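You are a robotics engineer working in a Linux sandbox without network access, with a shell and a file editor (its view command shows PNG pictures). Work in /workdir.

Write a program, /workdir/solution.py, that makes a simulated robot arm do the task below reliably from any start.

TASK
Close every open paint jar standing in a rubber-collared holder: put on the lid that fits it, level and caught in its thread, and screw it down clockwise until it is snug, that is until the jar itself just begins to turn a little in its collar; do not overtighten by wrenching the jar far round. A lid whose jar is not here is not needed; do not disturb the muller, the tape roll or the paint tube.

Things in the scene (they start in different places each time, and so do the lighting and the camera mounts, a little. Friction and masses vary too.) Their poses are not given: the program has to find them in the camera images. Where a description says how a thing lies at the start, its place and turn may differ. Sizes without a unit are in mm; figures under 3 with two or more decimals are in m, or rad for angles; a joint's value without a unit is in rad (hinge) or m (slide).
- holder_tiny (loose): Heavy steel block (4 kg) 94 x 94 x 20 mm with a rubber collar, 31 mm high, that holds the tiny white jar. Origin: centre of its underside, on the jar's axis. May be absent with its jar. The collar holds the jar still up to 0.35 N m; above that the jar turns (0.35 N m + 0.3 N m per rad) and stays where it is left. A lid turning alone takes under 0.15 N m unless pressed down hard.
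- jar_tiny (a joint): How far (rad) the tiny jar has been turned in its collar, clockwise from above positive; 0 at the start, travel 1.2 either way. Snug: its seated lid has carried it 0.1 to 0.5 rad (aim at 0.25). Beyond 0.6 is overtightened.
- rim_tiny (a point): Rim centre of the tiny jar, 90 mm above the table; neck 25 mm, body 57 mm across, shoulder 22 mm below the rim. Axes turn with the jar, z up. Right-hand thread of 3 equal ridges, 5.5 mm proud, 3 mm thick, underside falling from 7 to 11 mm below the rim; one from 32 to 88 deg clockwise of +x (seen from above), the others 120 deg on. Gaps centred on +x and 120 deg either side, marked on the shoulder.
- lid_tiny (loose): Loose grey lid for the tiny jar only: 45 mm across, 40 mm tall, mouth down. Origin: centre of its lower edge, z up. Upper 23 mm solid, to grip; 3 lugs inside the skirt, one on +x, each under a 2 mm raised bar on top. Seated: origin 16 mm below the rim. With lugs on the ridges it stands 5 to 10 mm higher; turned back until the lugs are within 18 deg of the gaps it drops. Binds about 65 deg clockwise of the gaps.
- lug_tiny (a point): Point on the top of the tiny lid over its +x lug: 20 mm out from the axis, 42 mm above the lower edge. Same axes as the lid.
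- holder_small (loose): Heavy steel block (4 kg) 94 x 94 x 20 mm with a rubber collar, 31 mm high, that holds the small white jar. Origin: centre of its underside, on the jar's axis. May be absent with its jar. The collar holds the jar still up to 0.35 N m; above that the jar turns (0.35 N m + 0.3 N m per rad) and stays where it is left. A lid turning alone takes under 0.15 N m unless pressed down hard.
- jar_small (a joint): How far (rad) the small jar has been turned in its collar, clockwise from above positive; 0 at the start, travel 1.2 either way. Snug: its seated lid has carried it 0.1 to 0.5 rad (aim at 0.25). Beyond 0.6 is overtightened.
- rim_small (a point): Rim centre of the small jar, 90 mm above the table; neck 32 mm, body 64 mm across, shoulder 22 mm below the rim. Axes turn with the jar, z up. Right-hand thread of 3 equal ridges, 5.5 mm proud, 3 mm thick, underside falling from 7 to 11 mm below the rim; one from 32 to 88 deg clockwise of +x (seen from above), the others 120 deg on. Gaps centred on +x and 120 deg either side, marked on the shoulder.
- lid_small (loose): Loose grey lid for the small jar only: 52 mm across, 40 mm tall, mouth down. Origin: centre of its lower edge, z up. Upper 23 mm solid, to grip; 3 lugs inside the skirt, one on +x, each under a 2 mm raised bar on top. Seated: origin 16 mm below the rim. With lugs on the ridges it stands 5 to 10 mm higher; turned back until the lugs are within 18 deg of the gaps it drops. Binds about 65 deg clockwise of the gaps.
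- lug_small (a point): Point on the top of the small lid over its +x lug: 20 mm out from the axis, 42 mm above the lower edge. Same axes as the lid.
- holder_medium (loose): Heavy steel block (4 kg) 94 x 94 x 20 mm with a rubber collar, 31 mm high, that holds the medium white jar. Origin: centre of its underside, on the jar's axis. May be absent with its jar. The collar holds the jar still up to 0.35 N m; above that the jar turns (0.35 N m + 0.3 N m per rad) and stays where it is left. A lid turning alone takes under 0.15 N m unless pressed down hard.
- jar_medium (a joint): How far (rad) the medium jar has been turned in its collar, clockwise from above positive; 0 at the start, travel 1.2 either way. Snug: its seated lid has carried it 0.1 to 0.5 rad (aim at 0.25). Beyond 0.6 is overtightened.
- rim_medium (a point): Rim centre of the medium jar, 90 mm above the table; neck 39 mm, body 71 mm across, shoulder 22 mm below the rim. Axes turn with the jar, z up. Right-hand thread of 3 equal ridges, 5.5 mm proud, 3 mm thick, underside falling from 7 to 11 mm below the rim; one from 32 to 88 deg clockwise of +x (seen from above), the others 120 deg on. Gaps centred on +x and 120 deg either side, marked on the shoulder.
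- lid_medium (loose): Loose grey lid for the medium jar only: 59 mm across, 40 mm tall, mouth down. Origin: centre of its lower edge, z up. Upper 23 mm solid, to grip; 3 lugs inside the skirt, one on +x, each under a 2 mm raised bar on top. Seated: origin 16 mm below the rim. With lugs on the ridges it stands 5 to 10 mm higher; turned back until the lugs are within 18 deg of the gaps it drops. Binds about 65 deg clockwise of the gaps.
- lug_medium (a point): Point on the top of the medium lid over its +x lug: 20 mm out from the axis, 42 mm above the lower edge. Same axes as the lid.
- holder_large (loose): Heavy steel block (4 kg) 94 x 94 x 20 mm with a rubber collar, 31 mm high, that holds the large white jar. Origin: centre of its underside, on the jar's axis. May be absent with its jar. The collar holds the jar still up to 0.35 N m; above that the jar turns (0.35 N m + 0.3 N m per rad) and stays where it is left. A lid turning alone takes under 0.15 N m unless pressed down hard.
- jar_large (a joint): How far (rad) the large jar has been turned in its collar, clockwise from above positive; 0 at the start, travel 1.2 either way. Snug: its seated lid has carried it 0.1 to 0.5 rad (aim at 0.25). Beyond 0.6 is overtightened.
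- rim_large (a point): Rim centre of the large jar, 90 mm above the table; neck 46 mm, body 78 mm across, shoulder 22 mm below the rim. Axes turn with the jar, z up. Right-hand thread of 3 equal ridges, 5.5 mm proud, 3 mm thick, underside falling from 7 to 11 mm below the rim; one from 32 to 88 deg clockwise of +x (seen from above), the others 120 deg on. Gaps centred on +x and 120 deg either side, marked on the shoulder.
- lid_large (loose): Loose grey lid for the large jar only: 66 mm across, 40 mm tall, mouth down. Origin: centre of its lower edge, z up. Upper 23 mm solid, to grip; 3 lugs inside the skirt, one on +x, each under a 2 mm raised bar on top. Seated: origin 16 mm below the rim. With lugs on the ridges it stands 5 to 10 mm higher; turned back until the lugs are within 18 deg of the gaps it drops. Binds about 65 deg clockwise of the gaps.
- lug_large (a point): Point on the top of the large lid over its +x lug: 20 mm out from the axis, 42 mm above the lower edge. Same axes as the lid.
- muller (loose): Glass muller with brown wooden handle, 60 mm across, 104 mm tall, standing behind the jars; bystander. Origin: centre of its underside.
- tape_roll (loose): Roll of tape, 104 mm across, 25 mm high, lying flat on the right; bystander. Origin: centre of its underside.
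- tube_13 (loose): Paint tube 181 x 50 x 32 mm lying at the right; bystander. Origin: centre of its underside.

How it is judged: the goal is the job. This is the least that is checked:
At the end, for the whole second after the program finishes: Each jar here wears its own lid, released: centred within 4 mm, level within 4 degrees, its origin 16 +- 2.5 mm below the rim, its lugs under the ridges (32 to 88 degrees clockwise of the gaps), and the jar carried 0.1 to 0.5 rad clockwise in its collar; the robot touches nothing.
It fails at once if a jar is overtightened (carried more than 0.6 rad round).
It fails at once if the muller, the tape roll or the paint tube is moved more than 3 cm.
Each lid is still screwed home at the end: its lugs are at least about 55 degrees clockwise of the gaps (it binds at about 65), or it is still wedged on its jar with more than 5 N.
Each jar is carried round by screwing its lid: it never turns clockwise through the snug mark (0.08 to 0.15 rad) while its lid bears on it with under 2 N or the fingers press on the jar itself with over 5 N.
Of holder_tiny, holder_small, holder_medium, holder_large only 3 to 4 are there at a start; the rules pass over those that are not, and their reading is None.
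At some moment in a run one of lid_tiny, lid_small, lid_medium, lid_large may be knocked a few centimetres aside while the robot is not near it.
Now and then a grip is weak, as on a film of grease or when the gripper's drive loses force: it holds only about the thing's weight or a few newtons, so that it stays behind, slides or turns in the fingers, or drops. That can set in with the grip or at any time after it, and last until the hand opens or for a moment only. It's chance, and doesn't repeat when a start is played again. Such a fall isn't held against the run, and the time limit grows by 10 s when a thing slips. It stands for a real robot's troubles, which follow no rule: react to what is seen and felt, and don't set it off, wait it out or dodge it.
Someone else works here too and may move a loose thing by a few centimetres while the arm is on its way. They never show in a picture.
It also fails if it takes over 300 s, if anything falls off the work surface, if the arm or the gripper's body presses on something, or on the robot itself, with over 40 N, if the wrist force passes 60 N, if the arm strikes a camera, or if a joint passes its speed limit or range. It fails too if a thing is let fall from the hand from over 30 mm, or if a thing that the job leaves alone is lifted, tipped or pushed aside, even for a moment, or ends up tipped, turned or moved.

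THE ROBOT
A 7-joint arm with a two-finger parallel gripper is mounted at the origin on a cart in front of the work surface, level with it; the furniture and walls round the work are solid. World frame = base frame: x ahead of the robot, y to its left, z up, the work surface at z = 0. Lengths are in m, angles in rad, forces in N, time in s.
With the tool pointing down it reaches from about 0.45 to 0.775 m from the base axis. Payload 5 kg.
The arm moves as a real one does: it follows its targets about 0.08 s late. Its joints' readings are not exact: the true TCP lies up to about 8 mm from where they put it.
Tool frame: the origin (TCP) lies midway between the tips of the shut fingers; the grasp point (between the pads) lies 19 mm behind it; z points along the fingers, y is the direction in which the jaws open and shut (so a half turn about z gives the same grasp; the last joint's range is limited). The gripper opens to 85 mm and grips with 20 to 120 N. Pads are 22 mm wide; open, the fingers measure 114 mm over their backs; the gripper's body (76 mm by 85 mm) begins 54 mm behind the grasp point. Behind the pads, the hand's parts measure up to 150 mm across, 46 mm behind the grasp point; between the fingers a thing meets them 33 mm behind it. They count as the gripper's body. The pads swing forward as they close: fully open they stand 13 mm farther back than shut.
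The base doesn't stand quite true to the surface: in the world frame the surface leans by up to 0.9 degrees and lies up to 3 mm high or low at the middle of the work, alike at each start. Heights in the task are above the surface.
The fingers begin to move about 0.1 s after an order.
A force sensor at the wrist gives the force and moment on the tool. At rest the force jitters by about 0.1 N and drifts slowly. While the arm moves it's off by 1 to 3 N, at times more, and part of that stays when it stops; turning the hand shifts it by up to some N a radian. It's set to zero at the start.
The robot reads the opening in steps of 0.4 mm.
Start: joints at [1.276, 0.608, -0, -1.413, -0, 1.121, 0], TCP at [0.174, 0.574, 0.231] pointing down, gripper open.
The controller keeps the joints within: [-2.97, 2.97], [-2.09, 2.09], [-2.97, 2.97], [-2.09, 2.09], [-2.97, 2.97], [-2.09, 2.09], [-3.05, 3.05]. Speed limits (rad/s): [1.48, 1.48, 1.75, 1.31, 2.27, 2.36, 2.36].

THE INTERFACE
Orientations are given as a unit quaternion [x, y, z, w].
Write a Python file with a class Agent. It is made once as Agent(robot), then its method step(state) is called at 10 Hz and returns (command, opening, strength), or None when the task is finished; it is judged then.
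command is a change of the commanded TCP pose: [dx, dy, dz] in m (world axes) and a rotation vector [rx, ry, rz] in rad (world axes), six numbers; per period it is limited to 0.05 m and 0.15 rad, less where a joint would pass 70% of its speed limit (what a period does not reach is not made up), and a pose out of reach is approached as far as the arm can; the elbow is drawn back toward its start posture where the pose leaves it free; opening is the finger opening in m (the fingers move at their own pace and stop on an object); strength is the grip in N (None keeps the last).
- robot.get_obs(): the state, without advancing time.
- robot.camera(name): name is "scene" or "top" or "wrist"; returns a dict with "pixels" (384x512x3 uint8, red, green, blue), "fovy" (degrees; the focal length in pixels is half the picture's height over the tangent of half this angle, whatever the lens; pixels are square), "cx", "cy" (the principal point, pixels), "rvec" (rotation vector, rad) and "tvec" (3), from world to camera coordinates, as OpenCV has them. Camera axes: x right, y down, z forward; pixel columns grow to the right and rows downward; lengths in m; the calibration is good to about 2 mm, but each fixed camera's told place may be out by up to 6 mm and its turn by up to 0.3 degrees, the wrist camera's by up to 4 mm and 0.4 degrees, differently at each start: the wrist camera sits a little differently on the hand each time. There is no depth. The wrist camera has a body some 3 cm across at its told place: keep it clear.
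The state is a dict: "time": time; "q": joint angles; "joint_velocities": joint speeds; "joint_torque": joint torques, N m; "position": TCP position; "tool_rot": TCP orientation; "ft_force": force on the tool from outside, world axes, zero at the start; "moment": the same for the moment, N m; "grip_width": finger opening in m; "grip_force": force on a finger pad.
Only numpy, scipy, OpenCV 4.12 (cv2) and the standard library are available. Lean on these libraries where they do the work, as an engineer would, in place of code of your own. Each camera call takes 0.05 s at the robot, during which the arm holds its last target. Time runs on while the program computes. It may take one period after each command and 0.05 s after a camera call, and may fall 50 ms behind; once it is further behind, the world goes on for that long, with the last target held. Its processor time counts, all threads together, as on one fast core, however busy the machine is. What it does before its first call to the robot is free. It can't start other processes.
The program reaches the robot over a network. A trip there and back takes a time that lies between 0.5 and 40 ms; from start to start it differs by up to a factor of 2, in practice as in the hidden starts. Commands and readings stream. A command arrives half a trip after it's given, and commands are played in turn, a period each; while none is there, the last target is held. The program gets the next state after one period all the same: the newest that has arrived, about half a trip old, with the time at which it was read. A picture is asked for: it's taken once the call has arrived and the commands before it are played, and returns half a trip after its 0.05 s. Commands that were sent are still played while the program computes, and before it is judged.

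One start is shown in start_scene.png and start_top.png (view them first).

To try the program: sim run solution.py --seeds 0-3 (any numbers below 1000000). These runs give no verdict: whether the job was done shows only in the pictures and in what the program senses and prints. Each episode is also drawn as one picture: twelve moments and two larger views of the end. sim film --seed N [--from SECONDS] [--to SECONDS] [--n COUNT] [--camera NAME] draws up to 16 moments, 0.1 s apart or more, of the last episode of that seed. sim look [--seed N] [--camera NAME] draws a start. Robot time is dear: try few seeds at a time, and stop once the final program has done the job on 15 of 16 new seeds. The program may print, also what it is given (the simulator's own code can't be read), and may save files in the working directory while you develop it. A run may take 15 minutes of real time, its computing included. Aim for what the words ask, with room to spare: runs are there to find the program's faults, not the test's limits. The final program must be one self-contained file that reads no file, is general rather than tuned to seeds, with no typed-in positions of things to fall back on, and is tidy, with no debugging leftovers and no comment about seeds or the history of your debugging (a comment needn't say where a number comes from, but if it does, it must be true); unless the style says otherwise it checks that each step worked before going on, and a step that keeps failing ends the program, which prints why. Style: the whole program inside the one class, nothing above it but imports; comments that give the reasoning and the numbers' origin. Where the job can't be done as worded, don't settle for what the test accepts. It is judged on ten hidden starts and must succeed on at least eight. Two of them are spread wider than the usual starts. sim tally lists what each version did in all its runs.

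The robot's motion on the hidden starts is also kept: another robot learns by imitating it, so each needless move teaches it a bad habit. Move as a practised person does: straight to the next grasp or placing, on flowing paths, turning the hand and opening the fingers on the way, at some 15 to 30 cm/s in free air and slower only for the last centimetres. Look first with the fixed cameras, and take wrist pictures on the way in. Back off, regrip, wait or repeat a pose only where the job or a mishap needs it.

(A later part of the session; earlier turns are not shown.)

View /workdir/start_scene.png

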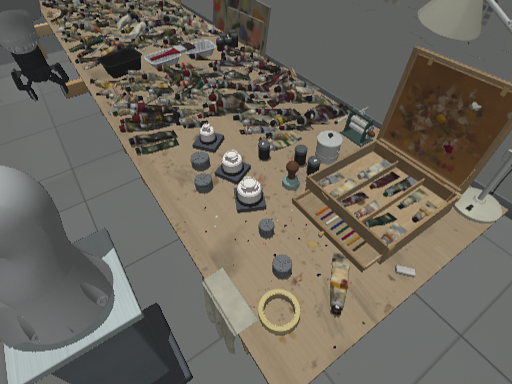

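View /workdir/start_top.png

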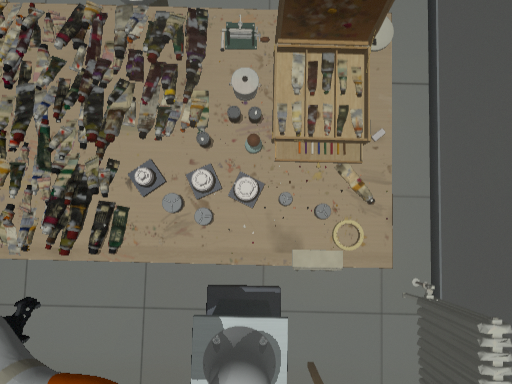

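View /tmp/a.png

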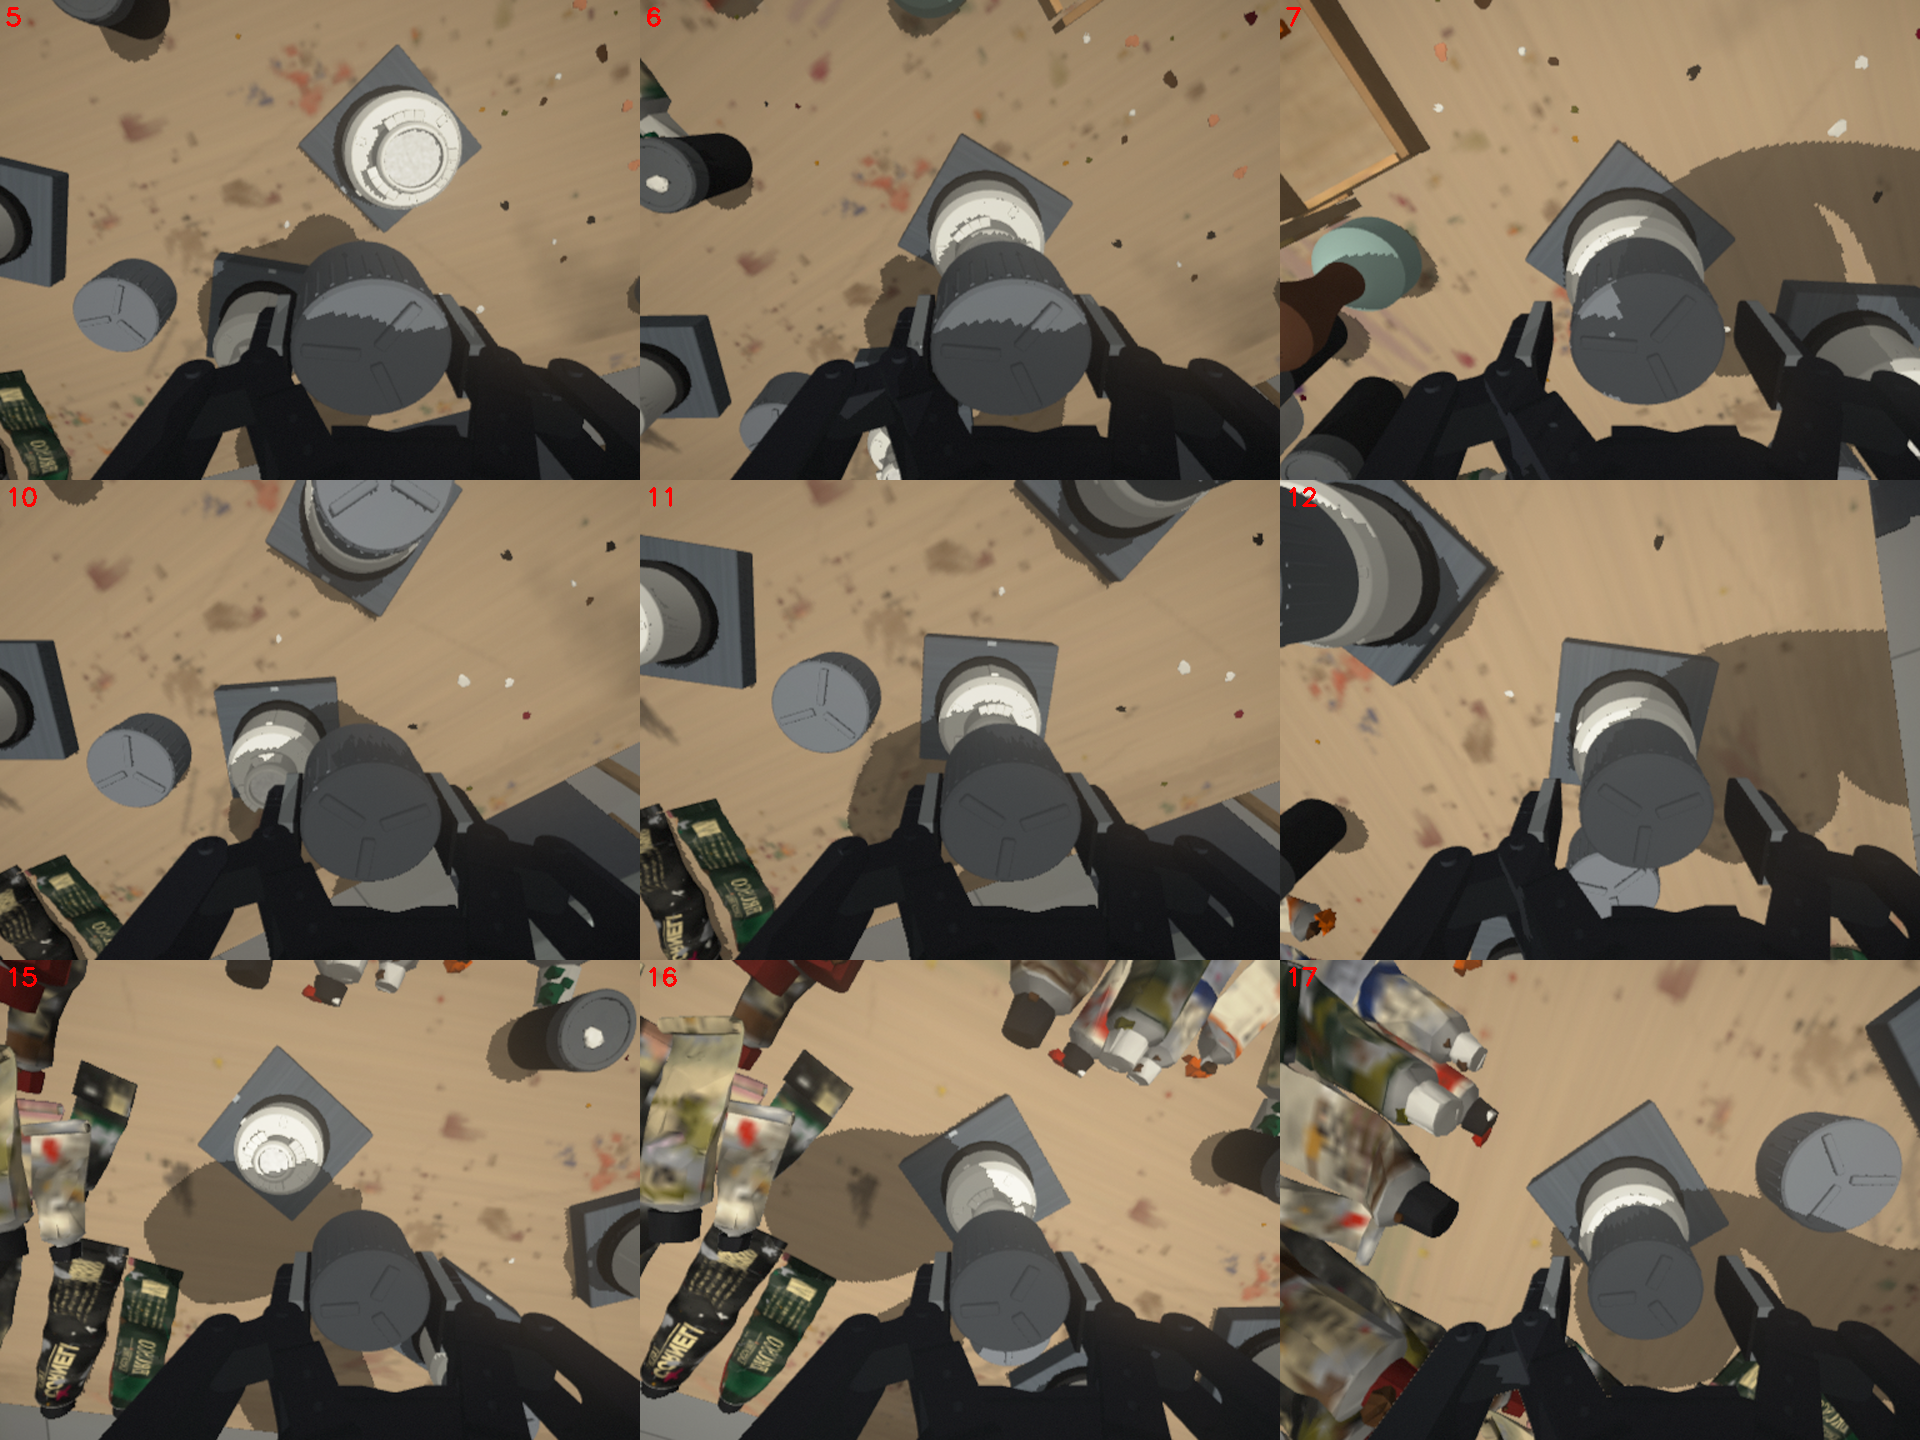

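```bash
cd /workdir; python3 - <<'E'
s=open('solution.py').read()
def between(a,b,new):
    global s
    i=s.index(a);j=s.index(b,i)
    s=s[:i]+new+s[j:]
def rep(a,b):
    global s
    assert s.count(a)==1,(a,s.count(a))
    s=s.replace(a,b)
rep('''    # Sizes from the task, by size index.''','''    class Dropped(Exception):
        """The lid has left the fingers."""

    # Sizes from the task, by size index.''')
between("    GRIP = 60","    TRIES = 5",'''    LIGHT_GRIP = 20  # for carrying and seating, when soft fingers cushion the touch
    FIRM_GRIP = 60  # at friction 0.5 this turns the tiny lid with 1.3 N m, three times the need
    TOUCH, PRESS = 2.5, 4.0  # clear of the sensor's error; enough to hold a lid seated
    STIFFNESS = 18e3  # N/m, measured pressing a lightly gripped lid onto a jar
    SENSOR_BACK = 0.175  # the wrist sensor is taken to sit at the flange, this far behind the TCP
''')
rep("    TRIES = 5","    TRIES = 6")
rep("0.085, 20\n","0.085, self.LIGHT_GRIP\n")
rep('''        self.jars, self.lids = {}, {}  # by size; a lid is listed while it lies on the table
        self.held = None  # the lid in the hand, in the hand's level frame
''','''        self.jars, self.lids = {}, {}  # by size; a lid is listed until it is taken
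        # The lid in the hand: its origin in the tool frame, its lugs' angle from the hand's yaw,
        # and the hand's lean at which it is level.
        self.held = None
''')
rep("        yield from self.glide(self.at(z=max(self.aim[2], self.CLEAR_H)), self.FAST)\n        yield from self.settle()\n        print","        yield from self.settle()\n        print")
between("    def close_jar","    def note",'''    def close_jar(self, jar):
        """One round does it, unless the lid slips: then it is looked for, and taken up where it is."""
        name, lid = self.NAMES[jar.size], self.lids[jar.size]
        for _ in range(self.TRIES):
            try:
                yield from self.pick(lid, jar)
                if self.is_seated(lid, jar) or (yield from self.put_on(jar)):
                    yield from self.screw(jar)
                else:
                    yield from self.let_go()
            except self.Dropped:
                print(f"The {name} lid is not in the fingers; looking for it.")
                self.held = None
            lid = yield from self.find_lid(jar)
            lugs = self.lug_turn(jar, lid.angle)
            self.note("inspect", lid.pos - jar.pos, lid.rot[:2, 2], lid.quality, np.degrees(lugs), jar.carried)
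            # The task asks for lugs 55 degrees round and a jar carried 0.1 rad. Both gauges are
            # good to about 0.05 rad, and either can only lag the other through a slip.
            if self.is_seated(lid, jar) and jar.carried > 0.15 and lugs > np.radians(50):
                print(f"The {name} jar is closed: carried {jar.carried:.2f} rad, lugs at {np.degrees(lugs):.0f} degrees.")
                jar.closed = True
                return
            self.lids[jar.size] = lid
        raise self.Stuck(f"the {name} jar is not closed after {self.TRIES} tries")

    def is_seated(self, lid, jar):
        """A lid on the ridges stands at least 5 mm higher than a seated one."""
        offset = lid.pos - jar.pos
        return np.hypot(*offset[:2]) < 0.004 and abs(offset[2] - self.RIM_H + self.SEAT) < 0.003 and self.tilt(lid) < 0.07

    def lug_turn(self, jar, lug_angle):
        """How far clockwise of the gaps the lugs are, from -22 to 98 degrees."""
        return (self.gap_angle(jar) - lug_angle + 0.38) % self.PITCH - 0.38

    def pick(self, lid, jar):
        self.opening = self.jaw_width(lid.size)
        if lid.kind == "lid":
            yield from self.home_on_lid(lid, jar)
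            goal = self.grasp_pose(lid, keep_yaw=True)
        else:  # on its jar, and just measured from close by
            goal = self.grasp_pose(lid)
            yield from self.travel(self.at(goal, self.CLEAR_H + 0.015), 0)
        yield from self.glide(goal, self.NEAR * 1.3)
        yield from self.settle()
        if self.off_course():
            yield from self.regain(goal)
        yield from self.grip()
        self.held = SimpleNamespace(
            size=lid.size, pos=self.attitude(goal).inv().apply(lid.pos - goal[:3]), angle=lid.angle - goal[3],
            lean=goal[4] - self.lean_of(lid, goal[3]))
        del self.lids[lid.size]
        self.check_hold()

    def home_on_lid(self, lid, jar):
        """Come down to just over a lying lid, correcting by two pictures on the way."""
        keep_yaw = False
        for _ in range(self.TRIES):
            yield from self.travel(self.grasp_pose(lid, keep_yaw) + [0, 0, 0.11, 0, 0], 0)
            keep_yaw = True
            # The first picture also takes out the fixed camera's and the arm's errors, some 20 mm at worst.
            for height, allowed in ((0.07, 0.025), (0.045, 0.006)):
                view = self.look()
                if not self.locate(view, lid):
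                    vars(lid).update(vars((yield from self.find_lid(jar, lid.pos))))
                    break
                if allowed > 0.01:
                    self.locate_neighbours(view, lid)
                goal = self.grasp_pose(lid, keep_yaw) + [0, 0, height, 0, 0]
                if np.hypot(*(goal - self.aim)[:2]) > allowed or abs(goal[3] - self.aim[3]) > 0.2:
                    break
                yield from self.glide(goal, self.FAST * 0.7)
            else:
                return
        raise self.Stuck(f"the {self.NAMES[lid.size]} lid cannot be fixed in the wrist camera")

    def put_on(self, jar):
        """Carry the held lid to its jar and lower it until it is seated. False if it slid in the
        fingers instead, or will not go down."""
        yield from self.travel(self.over_jar(jar, self.CLEAR_H - self.RIM_H), self.hang())
        jar.nudge = np.zeros(3)
        for _ in range(self.TRIES):
            yield from self.home_on_jar(jar)
            force, moment = yield from self.lower(jar)
            depth = self.depth(jar)
            self.note("contact", depth, force, moment)
            if force[2] < self.TOUCH:
                return False
            if depth > self.SEAT - 0.003:
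                return True
            # Stopped early. Below the rim, the lugs may be on the ridges: trust this turn of the
            # holder less. Otherwise the side that touched stands too far in: shift toward it.
            turn = jar.ticks.argmax()
            if depth > 0.0045:
                jar.ticks[turn] -= 1.0
            lever = self.SENSOR_BACK + 0.005
            touch = np.array([-moment[1] - lever * force[0], moment[0] - lever * force[1], 0])
            jar.nudge = (jar.nudge + 0.001 * touch / np.linalg.norm(touch)) * (jar.ticks.argmax() == turn)
            self.note("early", touch / force[2], jar.nudge, jar.ticks)
            yield from self.glide(self.aim + [0, 0, depth + 0.02, 0, 0], self.NEAR)
        yield from self.home_on_jar(jar)
        yield from self.lower(jar)
        return False

    def home_on_jar(self, jar):
        """Come down to the rim, measuring lid and jar together twice on the way."""
        for _ in range(self.TRIES):
            for height, allowed, speed in ((0.016, 0.025, self.NEAR), (0.002, 0.003, self.NEAR / 2)):
                view = self.look()
                self.measure_held(view)
                if not self.locate(view, jar):
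                    # The lid or the fingers hide it: step back, so that it lies under the camera.
                    goal = self.over_jar(jar, 0.07) - np.r_[0.06 * self.ring(self.aim[3]), 0, 0]
                    break
                goal = self.over_jar(jar, height)
                if np.hypot(*(goal - self.aim)[:2]) > allowed or abs(goal[3:] - self.aim[3:]).max() > 8 * allowed + 0.1:
                    goal = self.at(goal, max(self.aim[2], self.over_jar(jar, 0.03)[2]))
                    break
                yield from self.glide(goal, speed)
            else:
                return
            yield from self.glide(goal, self.FAST * 0.7, [self.at(self.aim, goal[2])])
            yield from self.wait(2)
        raise self.Stuck(f"the {self.NAMES[jar.size]} jar cannot be fixed in the wrist camera")

    def lower(self, jar):
        """Sink until something is felt; returns force and moment then. The arm runs on for two
        periods, so 1.1 mm a period keeps a surprise under 40 N, and 0.5 mm lands on the rim gently."""
        yield from self.wait(2)
        if self.off_course():
            yield from self.regain(self.aim)
        self.tare()
        while self.force()[2] < self.TOUCH and self.depth(jar) < self.SEAT + 0.004:
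            self.check_hold()
            yield self.comply(0, -0.0011 if self.depth(jar) < self.SEAT - 0.004 else -0.0005)
        force, moment = self.force(), self.moment()
        yield self.comply(0, max(0, force[2] - self.PRESS) / self.STIFFNESS + 0.0003)
        return max((force, moment), (self.force(), self.moment()), key=lambda felt: felt[0][2])

    def screw(self, jar):
        """Turn the seated lid until it has carried the jar round to the snug mark, and let go.

        The torque climbs steeply as the lid binds, passes 0.25 N m about 0.04 rad before the jar
        yields, and then creeps up. Counting the angle from there hardly depends on the sensor's
        drift. Stops early if the lid turns in the fingers, or jams before it is under the ridges.
        """
        self.strength = self.FIRM_GRIP
        end, torques = None, [0.0]
        yaw = self.pose()[3]
        limit = self.aim[3] + self.lug_turn(jar, yaw + self.held.angle) - self.BIND - 0.4
        free = limit + 0.4 + self.BIND  # the yaw at which the lugs are in the gaps
        while self.aim[3] > (limit if end is None else end) + 1e-6:
            last_yaw, yaw, torque = yaw, self.pose()[3], self.moment()[2]
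            threaded = free - yaw > np.radians(35)
            if end is None and threaded and torque > 0.25:
                share = np.clip((torque - 0.25) / max(torque - torques[-1], 1e-6), 0, 1)
                end = yaw + share * (last_yaw - yaw) - 0.04 - (self.SNUG - jar.carried)
            torques.append(torque)
            slipped = self.state["grip_force"] < self.LIGHT_GRIP / 2 or (end is not None and torque < 0.2)
            jammed = torque > (0.52 if threaded else 0.33)
            if slipped or jammed:
                break
            pace = min(0.03 * len(torques), 0.09 if free - self.aim[3] < 0.85 else 0.05)
            yield self.comply(-pace if end is None else -np.clip(self.aim[3] - end, 0, pace))
        for _ in range(2):
            yield self.comply(0)
            torques.append(self.moment()[2])
        self.note("tight", free - self.aim[3], end, self.depth(jar), self.force(), np.array(torques))
        yield from self.let_go()
        # With the fingers off, the reading is the sensor's drift; the collar's law then turns the
        # peak torque into the jar's angle.
        peak = np.convolve(torques, [0.5, 0.5], "valid").max() - self.moment()[2]
        jar.carried = max(jar.carried, (peak - self.COLLAR_HOLD) / self.COLLAR_RATE)

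    def find_lid(self, jar, place=None):
        """Rise clear and find the jar's lid: on the jar, else on the table nearby, else anywhere."""
        place = self.state["position"] if place is None else place
        self.opening = self.jaw_width(jar.size)
        yield from self.glide(self.at(self.aim, max(self.aim[2], self.CLEAR_H)), self.FAST)
        if np.hypot(*(place - jar.pos)[:2]) < 0.01:
            lid = self.lid_on_jar(self.look(), jar)
            if lid and self.is_seated(lid, jar):
                return lid
        # A fallen lid needs a moment to come to rest, and the camera a wider view.
        yield from self.glide(np.r_[place[:2], self.CLEAR_H + 0.02, self.aim[3], 0], self.FAST)
        yield from self.settle()
        view = self.look()
        lid = self.lid_on_jar(view, jar) or self.lid_near(view, jar.size, place)
        if lid:
            return lid
        yield from self.travel(self.home, 0)
        yield from self.settle()
        top, side = self.fixed_views()
        lid = self.sort_by_size(top, side, "lid", self.lid_spots(top)).get(jar.size)
        if lid:
            yield from self.travel(self.grasp_pose(lid) + [0, 0, 0.11, 0, 0], 0)
            if self.locate(self.look(), lid):
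                return lid
        raise self.Stuck(f"the {self.NAMES[jar.size]} lid is nowhere to be seen mouth down")

''')
between("    def grip(self)","    def tare",'''    def jaw_width(self, size):
        return min(0.085, 2 * self.LID_R[size] + self.JAW_PLAY)

    def grip(self):
        """Shut the fingers until they bear on something or meet, and zero the wrist sensor first."""
        self.tare()
        self.opening = 0.0
        for _ in range(15):
            width = self.state["grip_width"]
            yield self.command()
            if self.state["grip_force"] > self.LIGHT_GRIP / 2 and width - self.state["grip_width"] < 0.012:
                break
            if self.state["grip_width"] < 2 * self.LID_R[0] - 0.005:
                break

    def check_hold(self):
        if self.held and abs(self.state["grip_width"] - 2 * self.LID_R[self.held.size]) > 0.005:
            raise self.Dropped

    def let_go(self):
        size, self.held = self.held.size, None
        self.opening, self.strength = self.jaw_width(size), self.LIGHT_GRIP
        for _ in range(20):
            yield self.command()
            if self.state["grip_width"] > 2 * self.LID_R[size] + 0.005:
                return
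        raise self.Stuck("the fingers do not open")

''')
between("    def depth(self","    # ------------------------------------------------------------------ motion",'''    def hang(self):
        """How far the held lid reaches below the TCP."""
        return max(0, self.held.pos[2])

    def depth(self, jar):
        """How far the held lid's lower edge is below the jar's rim."""
        origin = self.state["position"] + Rotation.from_quat(self.state["tool_rot"]).apply(self.held.pos)
        return jar.pos[2] + self.RIM_H - origin[2]

    def comply(self, turn, rise=None):
        """One period of turning about the lid's axis, giving way sideways and keeping the press.
        The gains stay stable at the 75 N/mm of a firmly gripped lid; the dead band is the
        sensor's drift as the hand turns."""
        force = self.force()
        sideways = force[:2] * max(0, 1 - 2.5 / (np.hypot(*force[:2]) + 1e-9))
        give = np.r_[2e-5 * sideways, 7e-6 * (force[2] - self.PRESS) if rise is None else rise]
        turned = self.aim + [0, 0, 0, turn, 0]
        swing = self.attitude(self.aim).apply(self.held.pos) - self.attitude(turned).apply(self.held.pos)
        change = np.r_[give + swing, turn, 0]
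        # Unsmoothed: a delay here would only raise the forces.
        self.aim, self.recent = self.aim + change, self.recent + change
        return self.command()

''')
between("    def at(self","    def command",'''    def off_course(self):
        return np.hypot(*(self.state["position"] - self.aim[:3])[:2]) > 0.001

    def regain(self, goal):
        """What the controller clips is not made up, so start again from where the arm really is."""
        yield from self.wait(3)
        self.take_up_pose()
        yield from self.glide(goal, self.NEAR)
        yield from self.wait(5)
        if self.off_course():
            raise self.Stuck(f"the arm cannot reach {np.round(goal[:3], 3)}")

    @staticmethod
    def at(pose, z):
        return np.r_[pose[:2], z, pose[3:]]

''')
rep("        self.take_up_pose()\n        self.survey()","        self.take_up_pose()\n        self.home = self.aim\n        self.survey()")
between("        out, up = np.hypot(poses","        elbow =",'''        yaw, lean = poses[:, 3], poses[:, 4]
        wrist = poses[:, :3] + 0.30 * np.c_[np.sin(lean) * np.cos(yaw), np.sin(lean) * np.sin(yaw), np.cos(lean)]
        out, up = np.hypot(wrist[:, 0], wrist[:, 1]), wrist[:, 2] - 0.36
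''')
rep('''np.arctan2(poses[:, 1], poses[:, 0])
        return np.c_[base, shoulder, elbow, shoulder + elbow, base - poses[:, 3]]''','''np.arctan2(wrist[:, 1], wrist[:, 0])
        return np.c_[base, shoulder, elbow, shoulder + elbow, base - yaw]''')
rep('''for column in path.T])
            yield self.command()
''','''for column in path.T])
            yield self.command()
            self.check_hold()
''')
between("    def travel","        way = np.cumsum",'''    def travel(self, goal, hang):
        """Go straight to goal in plan, turning all along and sloping up or down where there is
        room, at full height beside the jars and beside whatever stands among or behind them.
        hang is how far the load reaches below the TCP."""
        start = self.aim
        lift = self.at(start, max(start[2], self.LID_H + 0.025 + hang))
        line = np.linspace(lift, goal, 41)
        jars = np.array([jar.pos[:2] for jar in self.jars.values()])
        near = np.linalg.norm(line[:, None, :2] - jars, axis=2).min(1) < 0.115  # a jar, half the hand, 25 mm
        near |= (self.clutter_gap(line[None, :, :3])[0] < 0.08) & (line[:, 0] > jars[:, 0].min() - 0.08)
        via = [lift]
        if near.any():
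            via += [self.at(pose, max(pose[2], self.CLEAR_H + hang)) for pose in line[near][[0, -1]]]
''')
between("    def tips_back","    # ------------------------------------------------------------------ first look",'''    @staticmethod
    def tips_back(width):
        """The pads swing on an arc, 13 mm back when fully open."""
        return 0.013 * (width / 0.085) ** 2

    @staticmethod
    def tilt(thing):
        return np.arccos(np.clip(thing.rot[2, 2], -1, 1))

    def lean_of(self, lid, yaw):
        """The lid's tilt about the jaw axis of a hand at this yaw; under 3 degrees is noise."""
        return np.arctan2(self.ring(yaw) @ lid.rot[:, 2], lid.rot[2, 2]) * (self.tilt(lid) > 0.05)

    def grasp_pose(self, lid, keep_yaw=False):
        """Round the lid, with the least turn of the hand that keeps it clear of the neighbours."""
        outward = np.arctan2(lid.pos[1], lid.pos[0])
        yaws = np.r_[self.aim[3], outward + np.radians(np.arange(-120, 121, 5))]
        cost = (yaws - self.aim[3]) ** 2 + (0 if keep_yaw else 0.5) * (yaws - outward) ** 2
        jaw = self.ring(yaws + np.pi / 2)
        if lid.kind == "lid":
            fingers, knuckles = (lid.pos + jaw[:, None] * [[-1], [1]] * (self.opening / 2 + out) for out in (0.006, 0.016))
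            gaps = [self.clutter_gap(fingers) - 0.014]
            for other in self.lids.values():
                if other.size != lid.size:
                    gaps.append(np.linalg.norm((fingers - other.pos)[..., :2], axis=-1) - self.LID_R[other.size] - 0.014)
            for jar in self.jars.values():
                beyond = np.maximum(abs((fingers - jar.pos) @ jar.rot)[..., :2] - self.BLOCK_HALF, 0)
                gaps.append(np.linalg.norm(beyond, axis=-1) - 0.014)
                gaps.append(np.linalg.norm((knuckles - jar.pos)[..., :2], axis=-1) - self.BODY_R[jar.size] - 0.022)
            cost += (np.maximum(0, (0.006 if keep_yaw else 0.016) - np.array(gaps)) ** 2).sum((0, 2)) / 0.006 ** 2
        else:
            cost += 20 * np.maximum(0, outward - yaws - 0.9)  # joint 7 needs room to screw
        if self.tilt(lid) > 0.05:
            cost += 300 * (jaw @ lid.rot[:, 2]) ** 2  # the hand can lean only about the jaw axis
        # The elbow's limit keeps the wrist 0.41 m from the base axis: lean outward for a nearer lid.
        short = max(0, 0.418 - np.hypot(*lid.pos[:2]))
        cost += 300 * short * (yaws - outward) ** 2
        yaw = yaws[cost.argmin()]
        lean = self.lean_of(lid, yaw) + short / 0.30 / max(np.cos(yaw - outward), 0.5)
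        return np.r_[lid.pos + lid.rot[:, 2] * (self.TIP_H - self.tips_back(2 * self.LID_R[lid.size])), yaw, lean]

    def over_jar(self, jar, height):
        """The held lid level on the jar's axis, its edge height above the rim, lugs over the gaps."""
        nearest = self.aim[3] + self.wrap(self.gap_angle(jar) - self.held.angle - self.aim[3], self.PITCH)
        yaws = nearest + self.PITCH * np.arange(-2, 3)
        # Joint 7 ends at 3.05 rad, and screwing may add up to 1.9.
        joint = np.arctan2(jar.pos[1], jar.pos[0]) - yaws
        yaw = yaws[np.argmin(abs(yaws - self.aim[3]) + 20 * np.maximum(0, abs(joint + 0.7) - 1.6))]
        pose = np.r_[jar.pos + jar.rot[:, 2] * self.RIM_H + jar.nudge + self.UP * height, yaw, self.held.lean]
        pose[:3] -= self.attitude(pose).apply(self.held.pos)
        return pose

''')
rep('''    def survey(self):
        top, side = (self.unpack(self.robot.camera(name), 0.7) for name in ("top", "scene"))
''','''    def fixed_views(self):
        return [self.unpack(self.robot.camera(name), 0.7) for name in ("top", "scene")]

    def survey(self):
        top, side = self.fixed_views()
''')
rep("            jar.closed = False\n","            jar.closed, jar.carried, jar.nudge = False, 0.0, np.zeros(3)\n")
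between("    def locate(self","    def bar_angle",'''    @staticmethod
    def screened(view, screens):
        return SimpleNamespace(**{**vars(view), "screens": screens})

    def jar_screens(self, but=None):
        return [(*jar.pos[:2], self.BODY_R[jar.size] + 0.002, 0, self.CLEAR_H - 0.018 if jar.closed else self.RIM_H - 0.01)
                for jar in self.jars.values() if jar is not but]

    def lid_screen(self, lid):
        return *lid.pos[:2], self.LID_R[lid.size] + 0.002, lid.pos[2] - 0.002, lid.pos[2] + self.LID_H

    def locate(self, view, thing):
        """Update a jar or a lying lid from a wrist picture. It may have been moved some centimetres."""
        view = self.screened(view, view.screens + self.jar_screens(but=thing))
        for span in (0.016, 0.06):
            found = self.search(view, self.search(view, thing, span), 0.006)
            found = self.fit(view, found, 0.005, 0.004 if self.tilt(thing) < 0.05 else 0.1)
            self.note("locate", thing.kind, thing.size, span, found.pos, found.rot[:2, 2], found.quality, found.seen)
            # A thing of another size fits only some 25 mm too high or too low.
            if found.quality < 0.55 or found.seen < 40 or abs(found.pos[2] - thing.pos[2]) > 0.016:
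                continue
            if thing.kind == "jar":
                thing.ticks *= 1 if np.linalg.norm(found.pos - thing.pos) < 0.025 else 0.5  # it may have been turned too
                thing.ticks += 3 * self.tick_votes(view, found, 0.5)
                self.note("ticks", thing.ticks)
            else:
                angle, margin = self.bar_angle(view, found)
                self.note("bars", np.degrees(angle), margin)
                thing.angle = angle
            thing.pos, thing.rot = found.pos, found.rot
            return True
        return False

    def locate_neighbours(self, view, lid):
        """The fingers pass close to these, and any of them may have been moved."""
        for other in (*self.lids.values(), *self.jars.values()):
            if other is not lid and np.hypot(*(other.pos - lid.pos)[:2]) < 0.14 and not getattr(other, "closed", False):
                self.locate(view, other)

    def best_lid(self, view, guesses, span):
        """The best fit from several guesses, upright or else tilted, if it shows the three bars."""
        guesses = [self.search(view, guess, span) for guess in guesses]
        for sigma_tilt, reaches in ((0.003, (5, 3, 2)), (0.3, (12, 8, 5, 3, 2))):
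            fits = [self.fit(view, guess, 0.01, sigma_tilt, reaches) for guess in guesses]
            lid = max(fits, key=lambda fit: fit.quality * min(fit.seen, 60))
            self.note("best", lid.kind, lid.pos, lid.rot[:2, 2], lid.quality, lid.seen)
            if lid.quality > 0.55:
                lid.angle, margin = self.bar_angle(view, lid)
                self.note("bars", np.degrees(lid.angle), margin)
                if margin > 0.15:
                    return lid
        return None

    def lid_on_jar(self, view, jar):
        """The lid seated, on the ridges or askew on the rim. The jar is measured along with it."""
        guesses = [self.thing("raised lid", jar.size, jar.pos + self.UP * (self.RIM_H - depth)) for depth in (self.SEAT, 0.007, -0.002)]
        bare = self.screened(view, [])  # the fingers stand on either side of the lid
        lid = self.best_lid(bare, guesses[:1], 0.004) or self.best_lid(bare, guesses, 0.016)
        if lid and np.hypot(*(lid.pos - jar.pos)[:2]) < 0.03:
            self.locate(self.screened(view, view.screens + [self.lid_screen(lid)]), jar)
            return lid
        return None

    def lid_near(self, view, size, place):
        view = self.screened(view, view.screens + self.jar_screens())
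        steps = (-0.08, 0, 0.08)
        lid = self.best_lid(view, [self.thing("lid", size, [place[0] + x, place[1] + y, 0]) for x in steps for y in steps], 0.046)
        return lid if lid and lid.pos[2] > -0.015 and lid.pos[2] < 0.015 + 0.04 * self.tilt(lid) else None

    def measure_held(self, view):
        """Where the lid sits in the fingers, in which it may have slid, turned or tipped. It then
        counts as hiding what is behind it."""
        held, tool = self.held, self.attitude(view.hand)
        tipped = self.attitude(view.hand) * self.attitude(np.r_[view.hand[:4], held.lean]).inv()
        guesses = [self.thing("raised lid", held.size, view.hand[:3] + tool.apply(held.pos + [0, 0, slide]), tipped.as_matrix())
                   for slide in (0, -0.007, 0.007, 0.014, 0.021)]
        bare = self.screened(view, [])
        lid = self.best_lid(bare, guesses[:1], 0.002) or self.best_lid(bare, guesses, 0.006)
        if not lid:
            self.check_hold()
            view.screens.append(self.lid_screen(guesses[0]))
            return
        held.pos, held.angle = tool.inv().apply(lid.pos - view.hand[:3]), lid.angle - view.hand[3]
        if self.tilt(lid) > 0.05:
            held.lean = view.hand[4] - self.lean_of(lid, view.hand[3])
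        self.note("held", held.pos, np.degrees(held.angle) % 120, held.lean)
        view.screens.append(self.lid_screen(lid))

''')
rep("+ jar.ticks.argmax() * np.pi / 2","+ jar.ticks.argmax() * np.pi / 2 - jar.carried")
rep("""blur=blur, slopes=None, screens=[])""","""blur=blur, slopes=[], screens=[])""")
rep("if view.slopes is None:","if not view.slopes:")
rep("view.slopes = cv2.merge([cv2.Sobel(tones, -1, *order, scale=0.3 * view.blur) for order in ((1, 0), (0, 1))])","view.slopes.append(cv2.merge([cv2.Sobel(tones, -1, *order, scale=0.3 * view.blur) for order in ((1, 0), (0, 1))]))")
rep("self.sample(view.slopes,","self.sample(view.slopes[0],")
rep("np.cross(thing.rot[:, 2], self.UP)]","np.cross(thing.rot[:, 2], guess.rot[:, 2] if self.tilt(guess) > 0.05 else self.UP)]")
rep("held softly to the guess's height and to upright.","held softly to the guess's height, and to upright unless the guess is tilted.")
open('solution.py','w').write(s)
E
cat > dev/sum.py <<'E'
import sys,re
for s in sys.argv[1:]:
    print('==',s)
    for l in open(f'/workdir/dev/logs/s{s}.txt'):
        if re.search(r' (contact|early|inspect|tight) ',l): print(l.rstrip()[:150])
E
dev/go.sh 2-5; python3 dev/sum.py 2 3 4 5
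```

```text
seed 2: ran (40.78 s, 0.33 s of it while the program computed)
  peaks (forces smoothed over 0.04 s; joint_speed as a share of its limit): {'wrist_N': 13.35, 'joint_speed': 0.59}; upsets: ['lid_tiny was moved 19 mm at 2.4 s']
  printed:
    LOG 960e9c2a
    The small jar is closed: carried 0.17 rad, lugs at 69 degrees.
    The large jar is closed: carried 0.19 rad, lugs at 66 degrees.
    The medium jar is closed: carried 0.18 rad, lugs at 68 degrees.
    The tiny jar is closed: carried 0.23 rad, lugs at 65 degrees.
    Closed 4 jars.
    LOG 960e9c2a
seed 3: ran (35.45 s, 0.33 s of it while the program computed)
  peaks (forces smoothed over 0.04 s; joint_speed as a share of its limit): {'wrist_N': 13.21, 'joint_speed': 0.59}; upsets: ['lid_tiny was moved 25 mm at 1.4 s']
  printed:
    LOG e9521487
    The tiny jar is closed: carried 0.24 rad, lugs at 66 degrees.
    The large jar is closed: carried 0.25 rad, lugs at 62 degrees.
    The medium jar is closed: carried 0.22 rad, lugs at 68 degrees.
    Closed 3 jars.
    LOG e9521487
seed 4: ran (42.75 s, 0.3 s of it while the program computed)
  peaks (forces smoothed over 0.04 s; joint_speed as a share of its limit): {'wrist_N': 15.65, 'joint_speed': 0.61}
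  printed:
    LOG 269b9eb4
    The large jar is closed: carried 0.20 rad, lugs at 67 degrees.
    The medium jar is closed: carried 0.23 rad, lugs at 66 degrees.
    The small jar is closed: carried 0.22 rad, lugs at 67 degrees.
    The tiny jar is closed: carried 0.21 rad, lugs at 65 degrees.
    Closed 4 jars.
    LOG 269b9eb4
seed 5: ran (31.69 s, 0.32 s of it while the program computed)
  peaks (forces smoothed over 0.04 s; joint_speed as a share of its limit): {'wrist_N': 13.31, 'joint_speed': 0.59}
  printed:
    LOG 1f1a6d2e
    The tiny jar is closed: carried 0.24 rad, lugs at 67 degrees.
    The small jar is closed: carried 0.22 rad, lugs at 69 degrees.
    The medium jar is closed: carried 0.24 rad, lugs at 64 degrees.
    Closed 3 jars.
    LOG 1f1a6d2e
seed 2 drawn, picture: /workdir/pics/film_29_2.png
seed 3 drawn, picture: /workdir/pics/film_29_3.png
seed 4 drawn, picture: /workdir/pics/film_29_4.png
seed 5 drawn, picture: /workdir/pics/film_29_5.png
4 run
== 2
8.4 p6 contact 0.0151 [-2.042   0.0009  8.8104] [0.041  0.4063 0.009 ]
10.6 p6 tight 1.3486 -0.4796 0.0153 [-3.0819  1.1338  1.6235] [0.     0.009  0.0816 0.0728 0.0597 0.0511 0.0404 0.0284 0.0299 0.0316 0.0216 0.0138 0.0
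11.0 p7 inspect [ 0.0004 -0.      0.0745] [ 0.0022 -0.0002] 0.8330 68.8249 0.1662
17.4 p11 contact 0.0151 [-2.0309  1.2708 10.5628] [ 0.2164  0.4838 -0.0209]
19.6 p11 tight 1.3631 -1.1844 0.0152 [-1.9719  3.0789  1.7119] [ 0.     -0.0209  0.127   0.1093  0.0786  0.0597  0.0629  0.0497  0.039   0.0324  0.029
20.0 p12 inspect [ 0.0003 -0.0003  0.0743] [ 0.0017 -0.001 ] 0.9035 65.5593 0.1881
27.3 p16 contact 0.0160 [-2.2608 -0.5578  9.6929] [-0.0418  0.5004  0.0082]
29.6 p16 tight 1.3954 -0.3010 0.0163 [-3.3568  0.2206  0.6595] [ 0.      0.0082  0.0998  0.0797  0.071   0.0481  0.0443  0.0257  0.0239  0.0144  0.006
30.0 p17 inspect [ 0.0014 -0.0001  0.075 ] [0.0017 0.    ] 0.7940 68.1337 0.1803
36.4 p21 contact 0.0150 [-1.753  -0.5575  8.066 ] [-0.1911  0.3916 -0.0143]
38.7 p21 tight 1.3796 -1.5269 0.0152 [1.3809 3.3151 0.8222] [ 0.     -0.0143  0.0287  0.0307  0.0166  0.0297  0.0182  0.029   0.0241  0.0198  0.0088  
39.1 p22 inspect [0.     0.0003 0.0736] [ 0.0006 -0.0017] 0.6987 65.2935 0.2290
== 3
10.6 p9 contact 0.0160 [-2.4779 -0.0475  9.0312] [-0.0472  0.5135 -0.0044]
13.0 p9 tight 1.4286 0.7902 0.0164 [-2.0755 -2.9338  1.5041] [ 0.     -0.0044  0.0324  0.0267  0.0324  0.0102  0.0161  0.0176  0.0075 -0.0059  0.0051 
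13.4 p10 inspect [ 0.0011 -0.      0.0749] [ 0.0004 -0.0002] 0.6790 66.2602 0.2428
20.2 p14 contact 0.0151 [-1.8483 -0.9588  7.2344] [-0.2164  0.3627  0.    ]
22.4 p14 tight 1.3485 -1.5418 0.0149 [2.0974 3.0633 1.3028] [0.     0.     0.0951 0.0949 0.0786 0.0659 0.0677 0.0643 0.0636 0.0484 0.0579 0.05   0.047
22.8 p15 inspect [-0.0006  0.0005  0.0746] [0.0002 0.    ] 0.6667 61.7327 0.2501
31.1 p19 contact 0.0156 [-1.8169  1.2892  8.9657] [ 0.1813  0.3484 -0.0066]
33.4 p19 tight 1.3805 -2.6824 0.0158 [0.8365 1.4403 1.487 ] [ 0.     -0.0066  0.0746  0.0697  0.0536  0.0457  0.0327  0.0335  0.0268  0.0234  0.0237  
33.8 p20 inspect [-0.0005  0.0008  0.0744] [-0.0001  0.0001] 0.6985 67.8181 0.2151
== 4
8.0 p6 contact 0.0155 [-2.9599  0.5383 12.9115] [ 0.0987  0.5601 -0.0051]
10.2 p6 tight 1.3635 -0.5973 0.0155 [-0.1973  3.8504  1.8068] [ 0.     -0.0051  0.1234  0.0936  0.0763  0.0584  0.0488  0.0319  0.0249  0.02    0.0133
10.6 p7 inspect [-0.     -0.0005  0.0748] [ 0.0022 -0.0009] 0.8570 66.5828 0.1989
16.9 p11 contact 0.0156 [-1.7284 -0.2409  8.7073] [-0.1038  0.3527  0.0072]
19.1 p11 tight 1.3926 -1.6839 0.0157 [3.6934 1.6003 1.3035] [ 0.      0.0072  0.1042  0.0945  0.0743  0.0554  0.0496  0.0417  0.0309  0.0251  0.0216  
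19.6 p12 inspect [-0.0005  0.0002  0.0738] [ 0.0006 -0.002 ] 0.8287 65.8888 0.2275
27.2 p16 contact 0.0159 [-2.5313  1.4188 12.3616] [0.3056 0.5788 0.0074]
29.6 p16 tight 1.4243 -1.1468 0.0160 [1.7877 3.3157 1.1367] [ 0.      0.0074  0.0642  0.0633  0.0448  0.0393  0.0248  0.0211  0.0126  0.0156  0.0078  
30.1 p17 inspect [-0.0003 -0.0005  0.0743] [ 0.0015 -0.0014] 0.8527 67.1161 0.2191
38.2 p21 contact 0.0163 [-3.0138 -1.5339 11.8444] [-0.3197  0.65   -0.0065]
40.6 p21 tight 1.4255 -0.5196 0.0166 [1.038  3.4955 0.8848] [ 0.     -0.0065  0.0288  0.0328  0.0204  0.0118  0.0041  0.0059  0.005  -0.0095 -0.0143 -
41.0 p22 inspect [ 0.0007 -0.0005  0.0745] [ 0.0019 -0.0006] 0.7995 65.4292 0.2124
== 5
7.8 p6 contact 0.0160 [-2.5701 -1.2884 11.3838] [-0.2111  0.4967 -0.0029]
10.1 p6 tight 1.3918 -0.2499 0.0162 [-0.3065 -0.4925  1.1976] [ 0.     -0.0029  0.0395  0.0417  0.0113  0.0263  0.0121  0.0003 -0.003  -0.0014 -0.0055
10.5 p7 inspect [0.0006 0.0001 0.0746] [ 0.0022 -0.0001] 0.8583 67.3424 0.2358
17.3 p11 contact 0.0157 [-1.649   0.5844  8.8044] [ 0.0674  0.3367 -0.0016]
19.6 p11 tight 1.4187 -1.2691 0.0158 [-0.4475  1.776   1.8721] [ 0.     -0.0016  0.0849  0.0697  0.0441  0.0273  0.0124  0.0022 -0.0026 -0.0117 -0.018
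20.0 p12 inspect [ 0.     -0.0001  0.0743] [ 0.0015 -0.0014] 0.8668 69.1513 0.2164
27.3 p16 contact 0.0156 [-1.3837 -0.2845  8.3959] [-0.0266  0.3641  0.0066]
29.6 p16 tight 1.3933 -1.7420 0.0159 [0.4738 1.442  0.8817] [ 0.      0.0066  0.0861  0.0776  0.0442  0.027   0.0177  0.0086 -0.0183 -0.0217 -0.0305 -
30.0 p17 inspect [ 0.0002 -0.0003  0.0744] [ 0.0007 -0.0017] 0.9020 64.1524 0.2368
```

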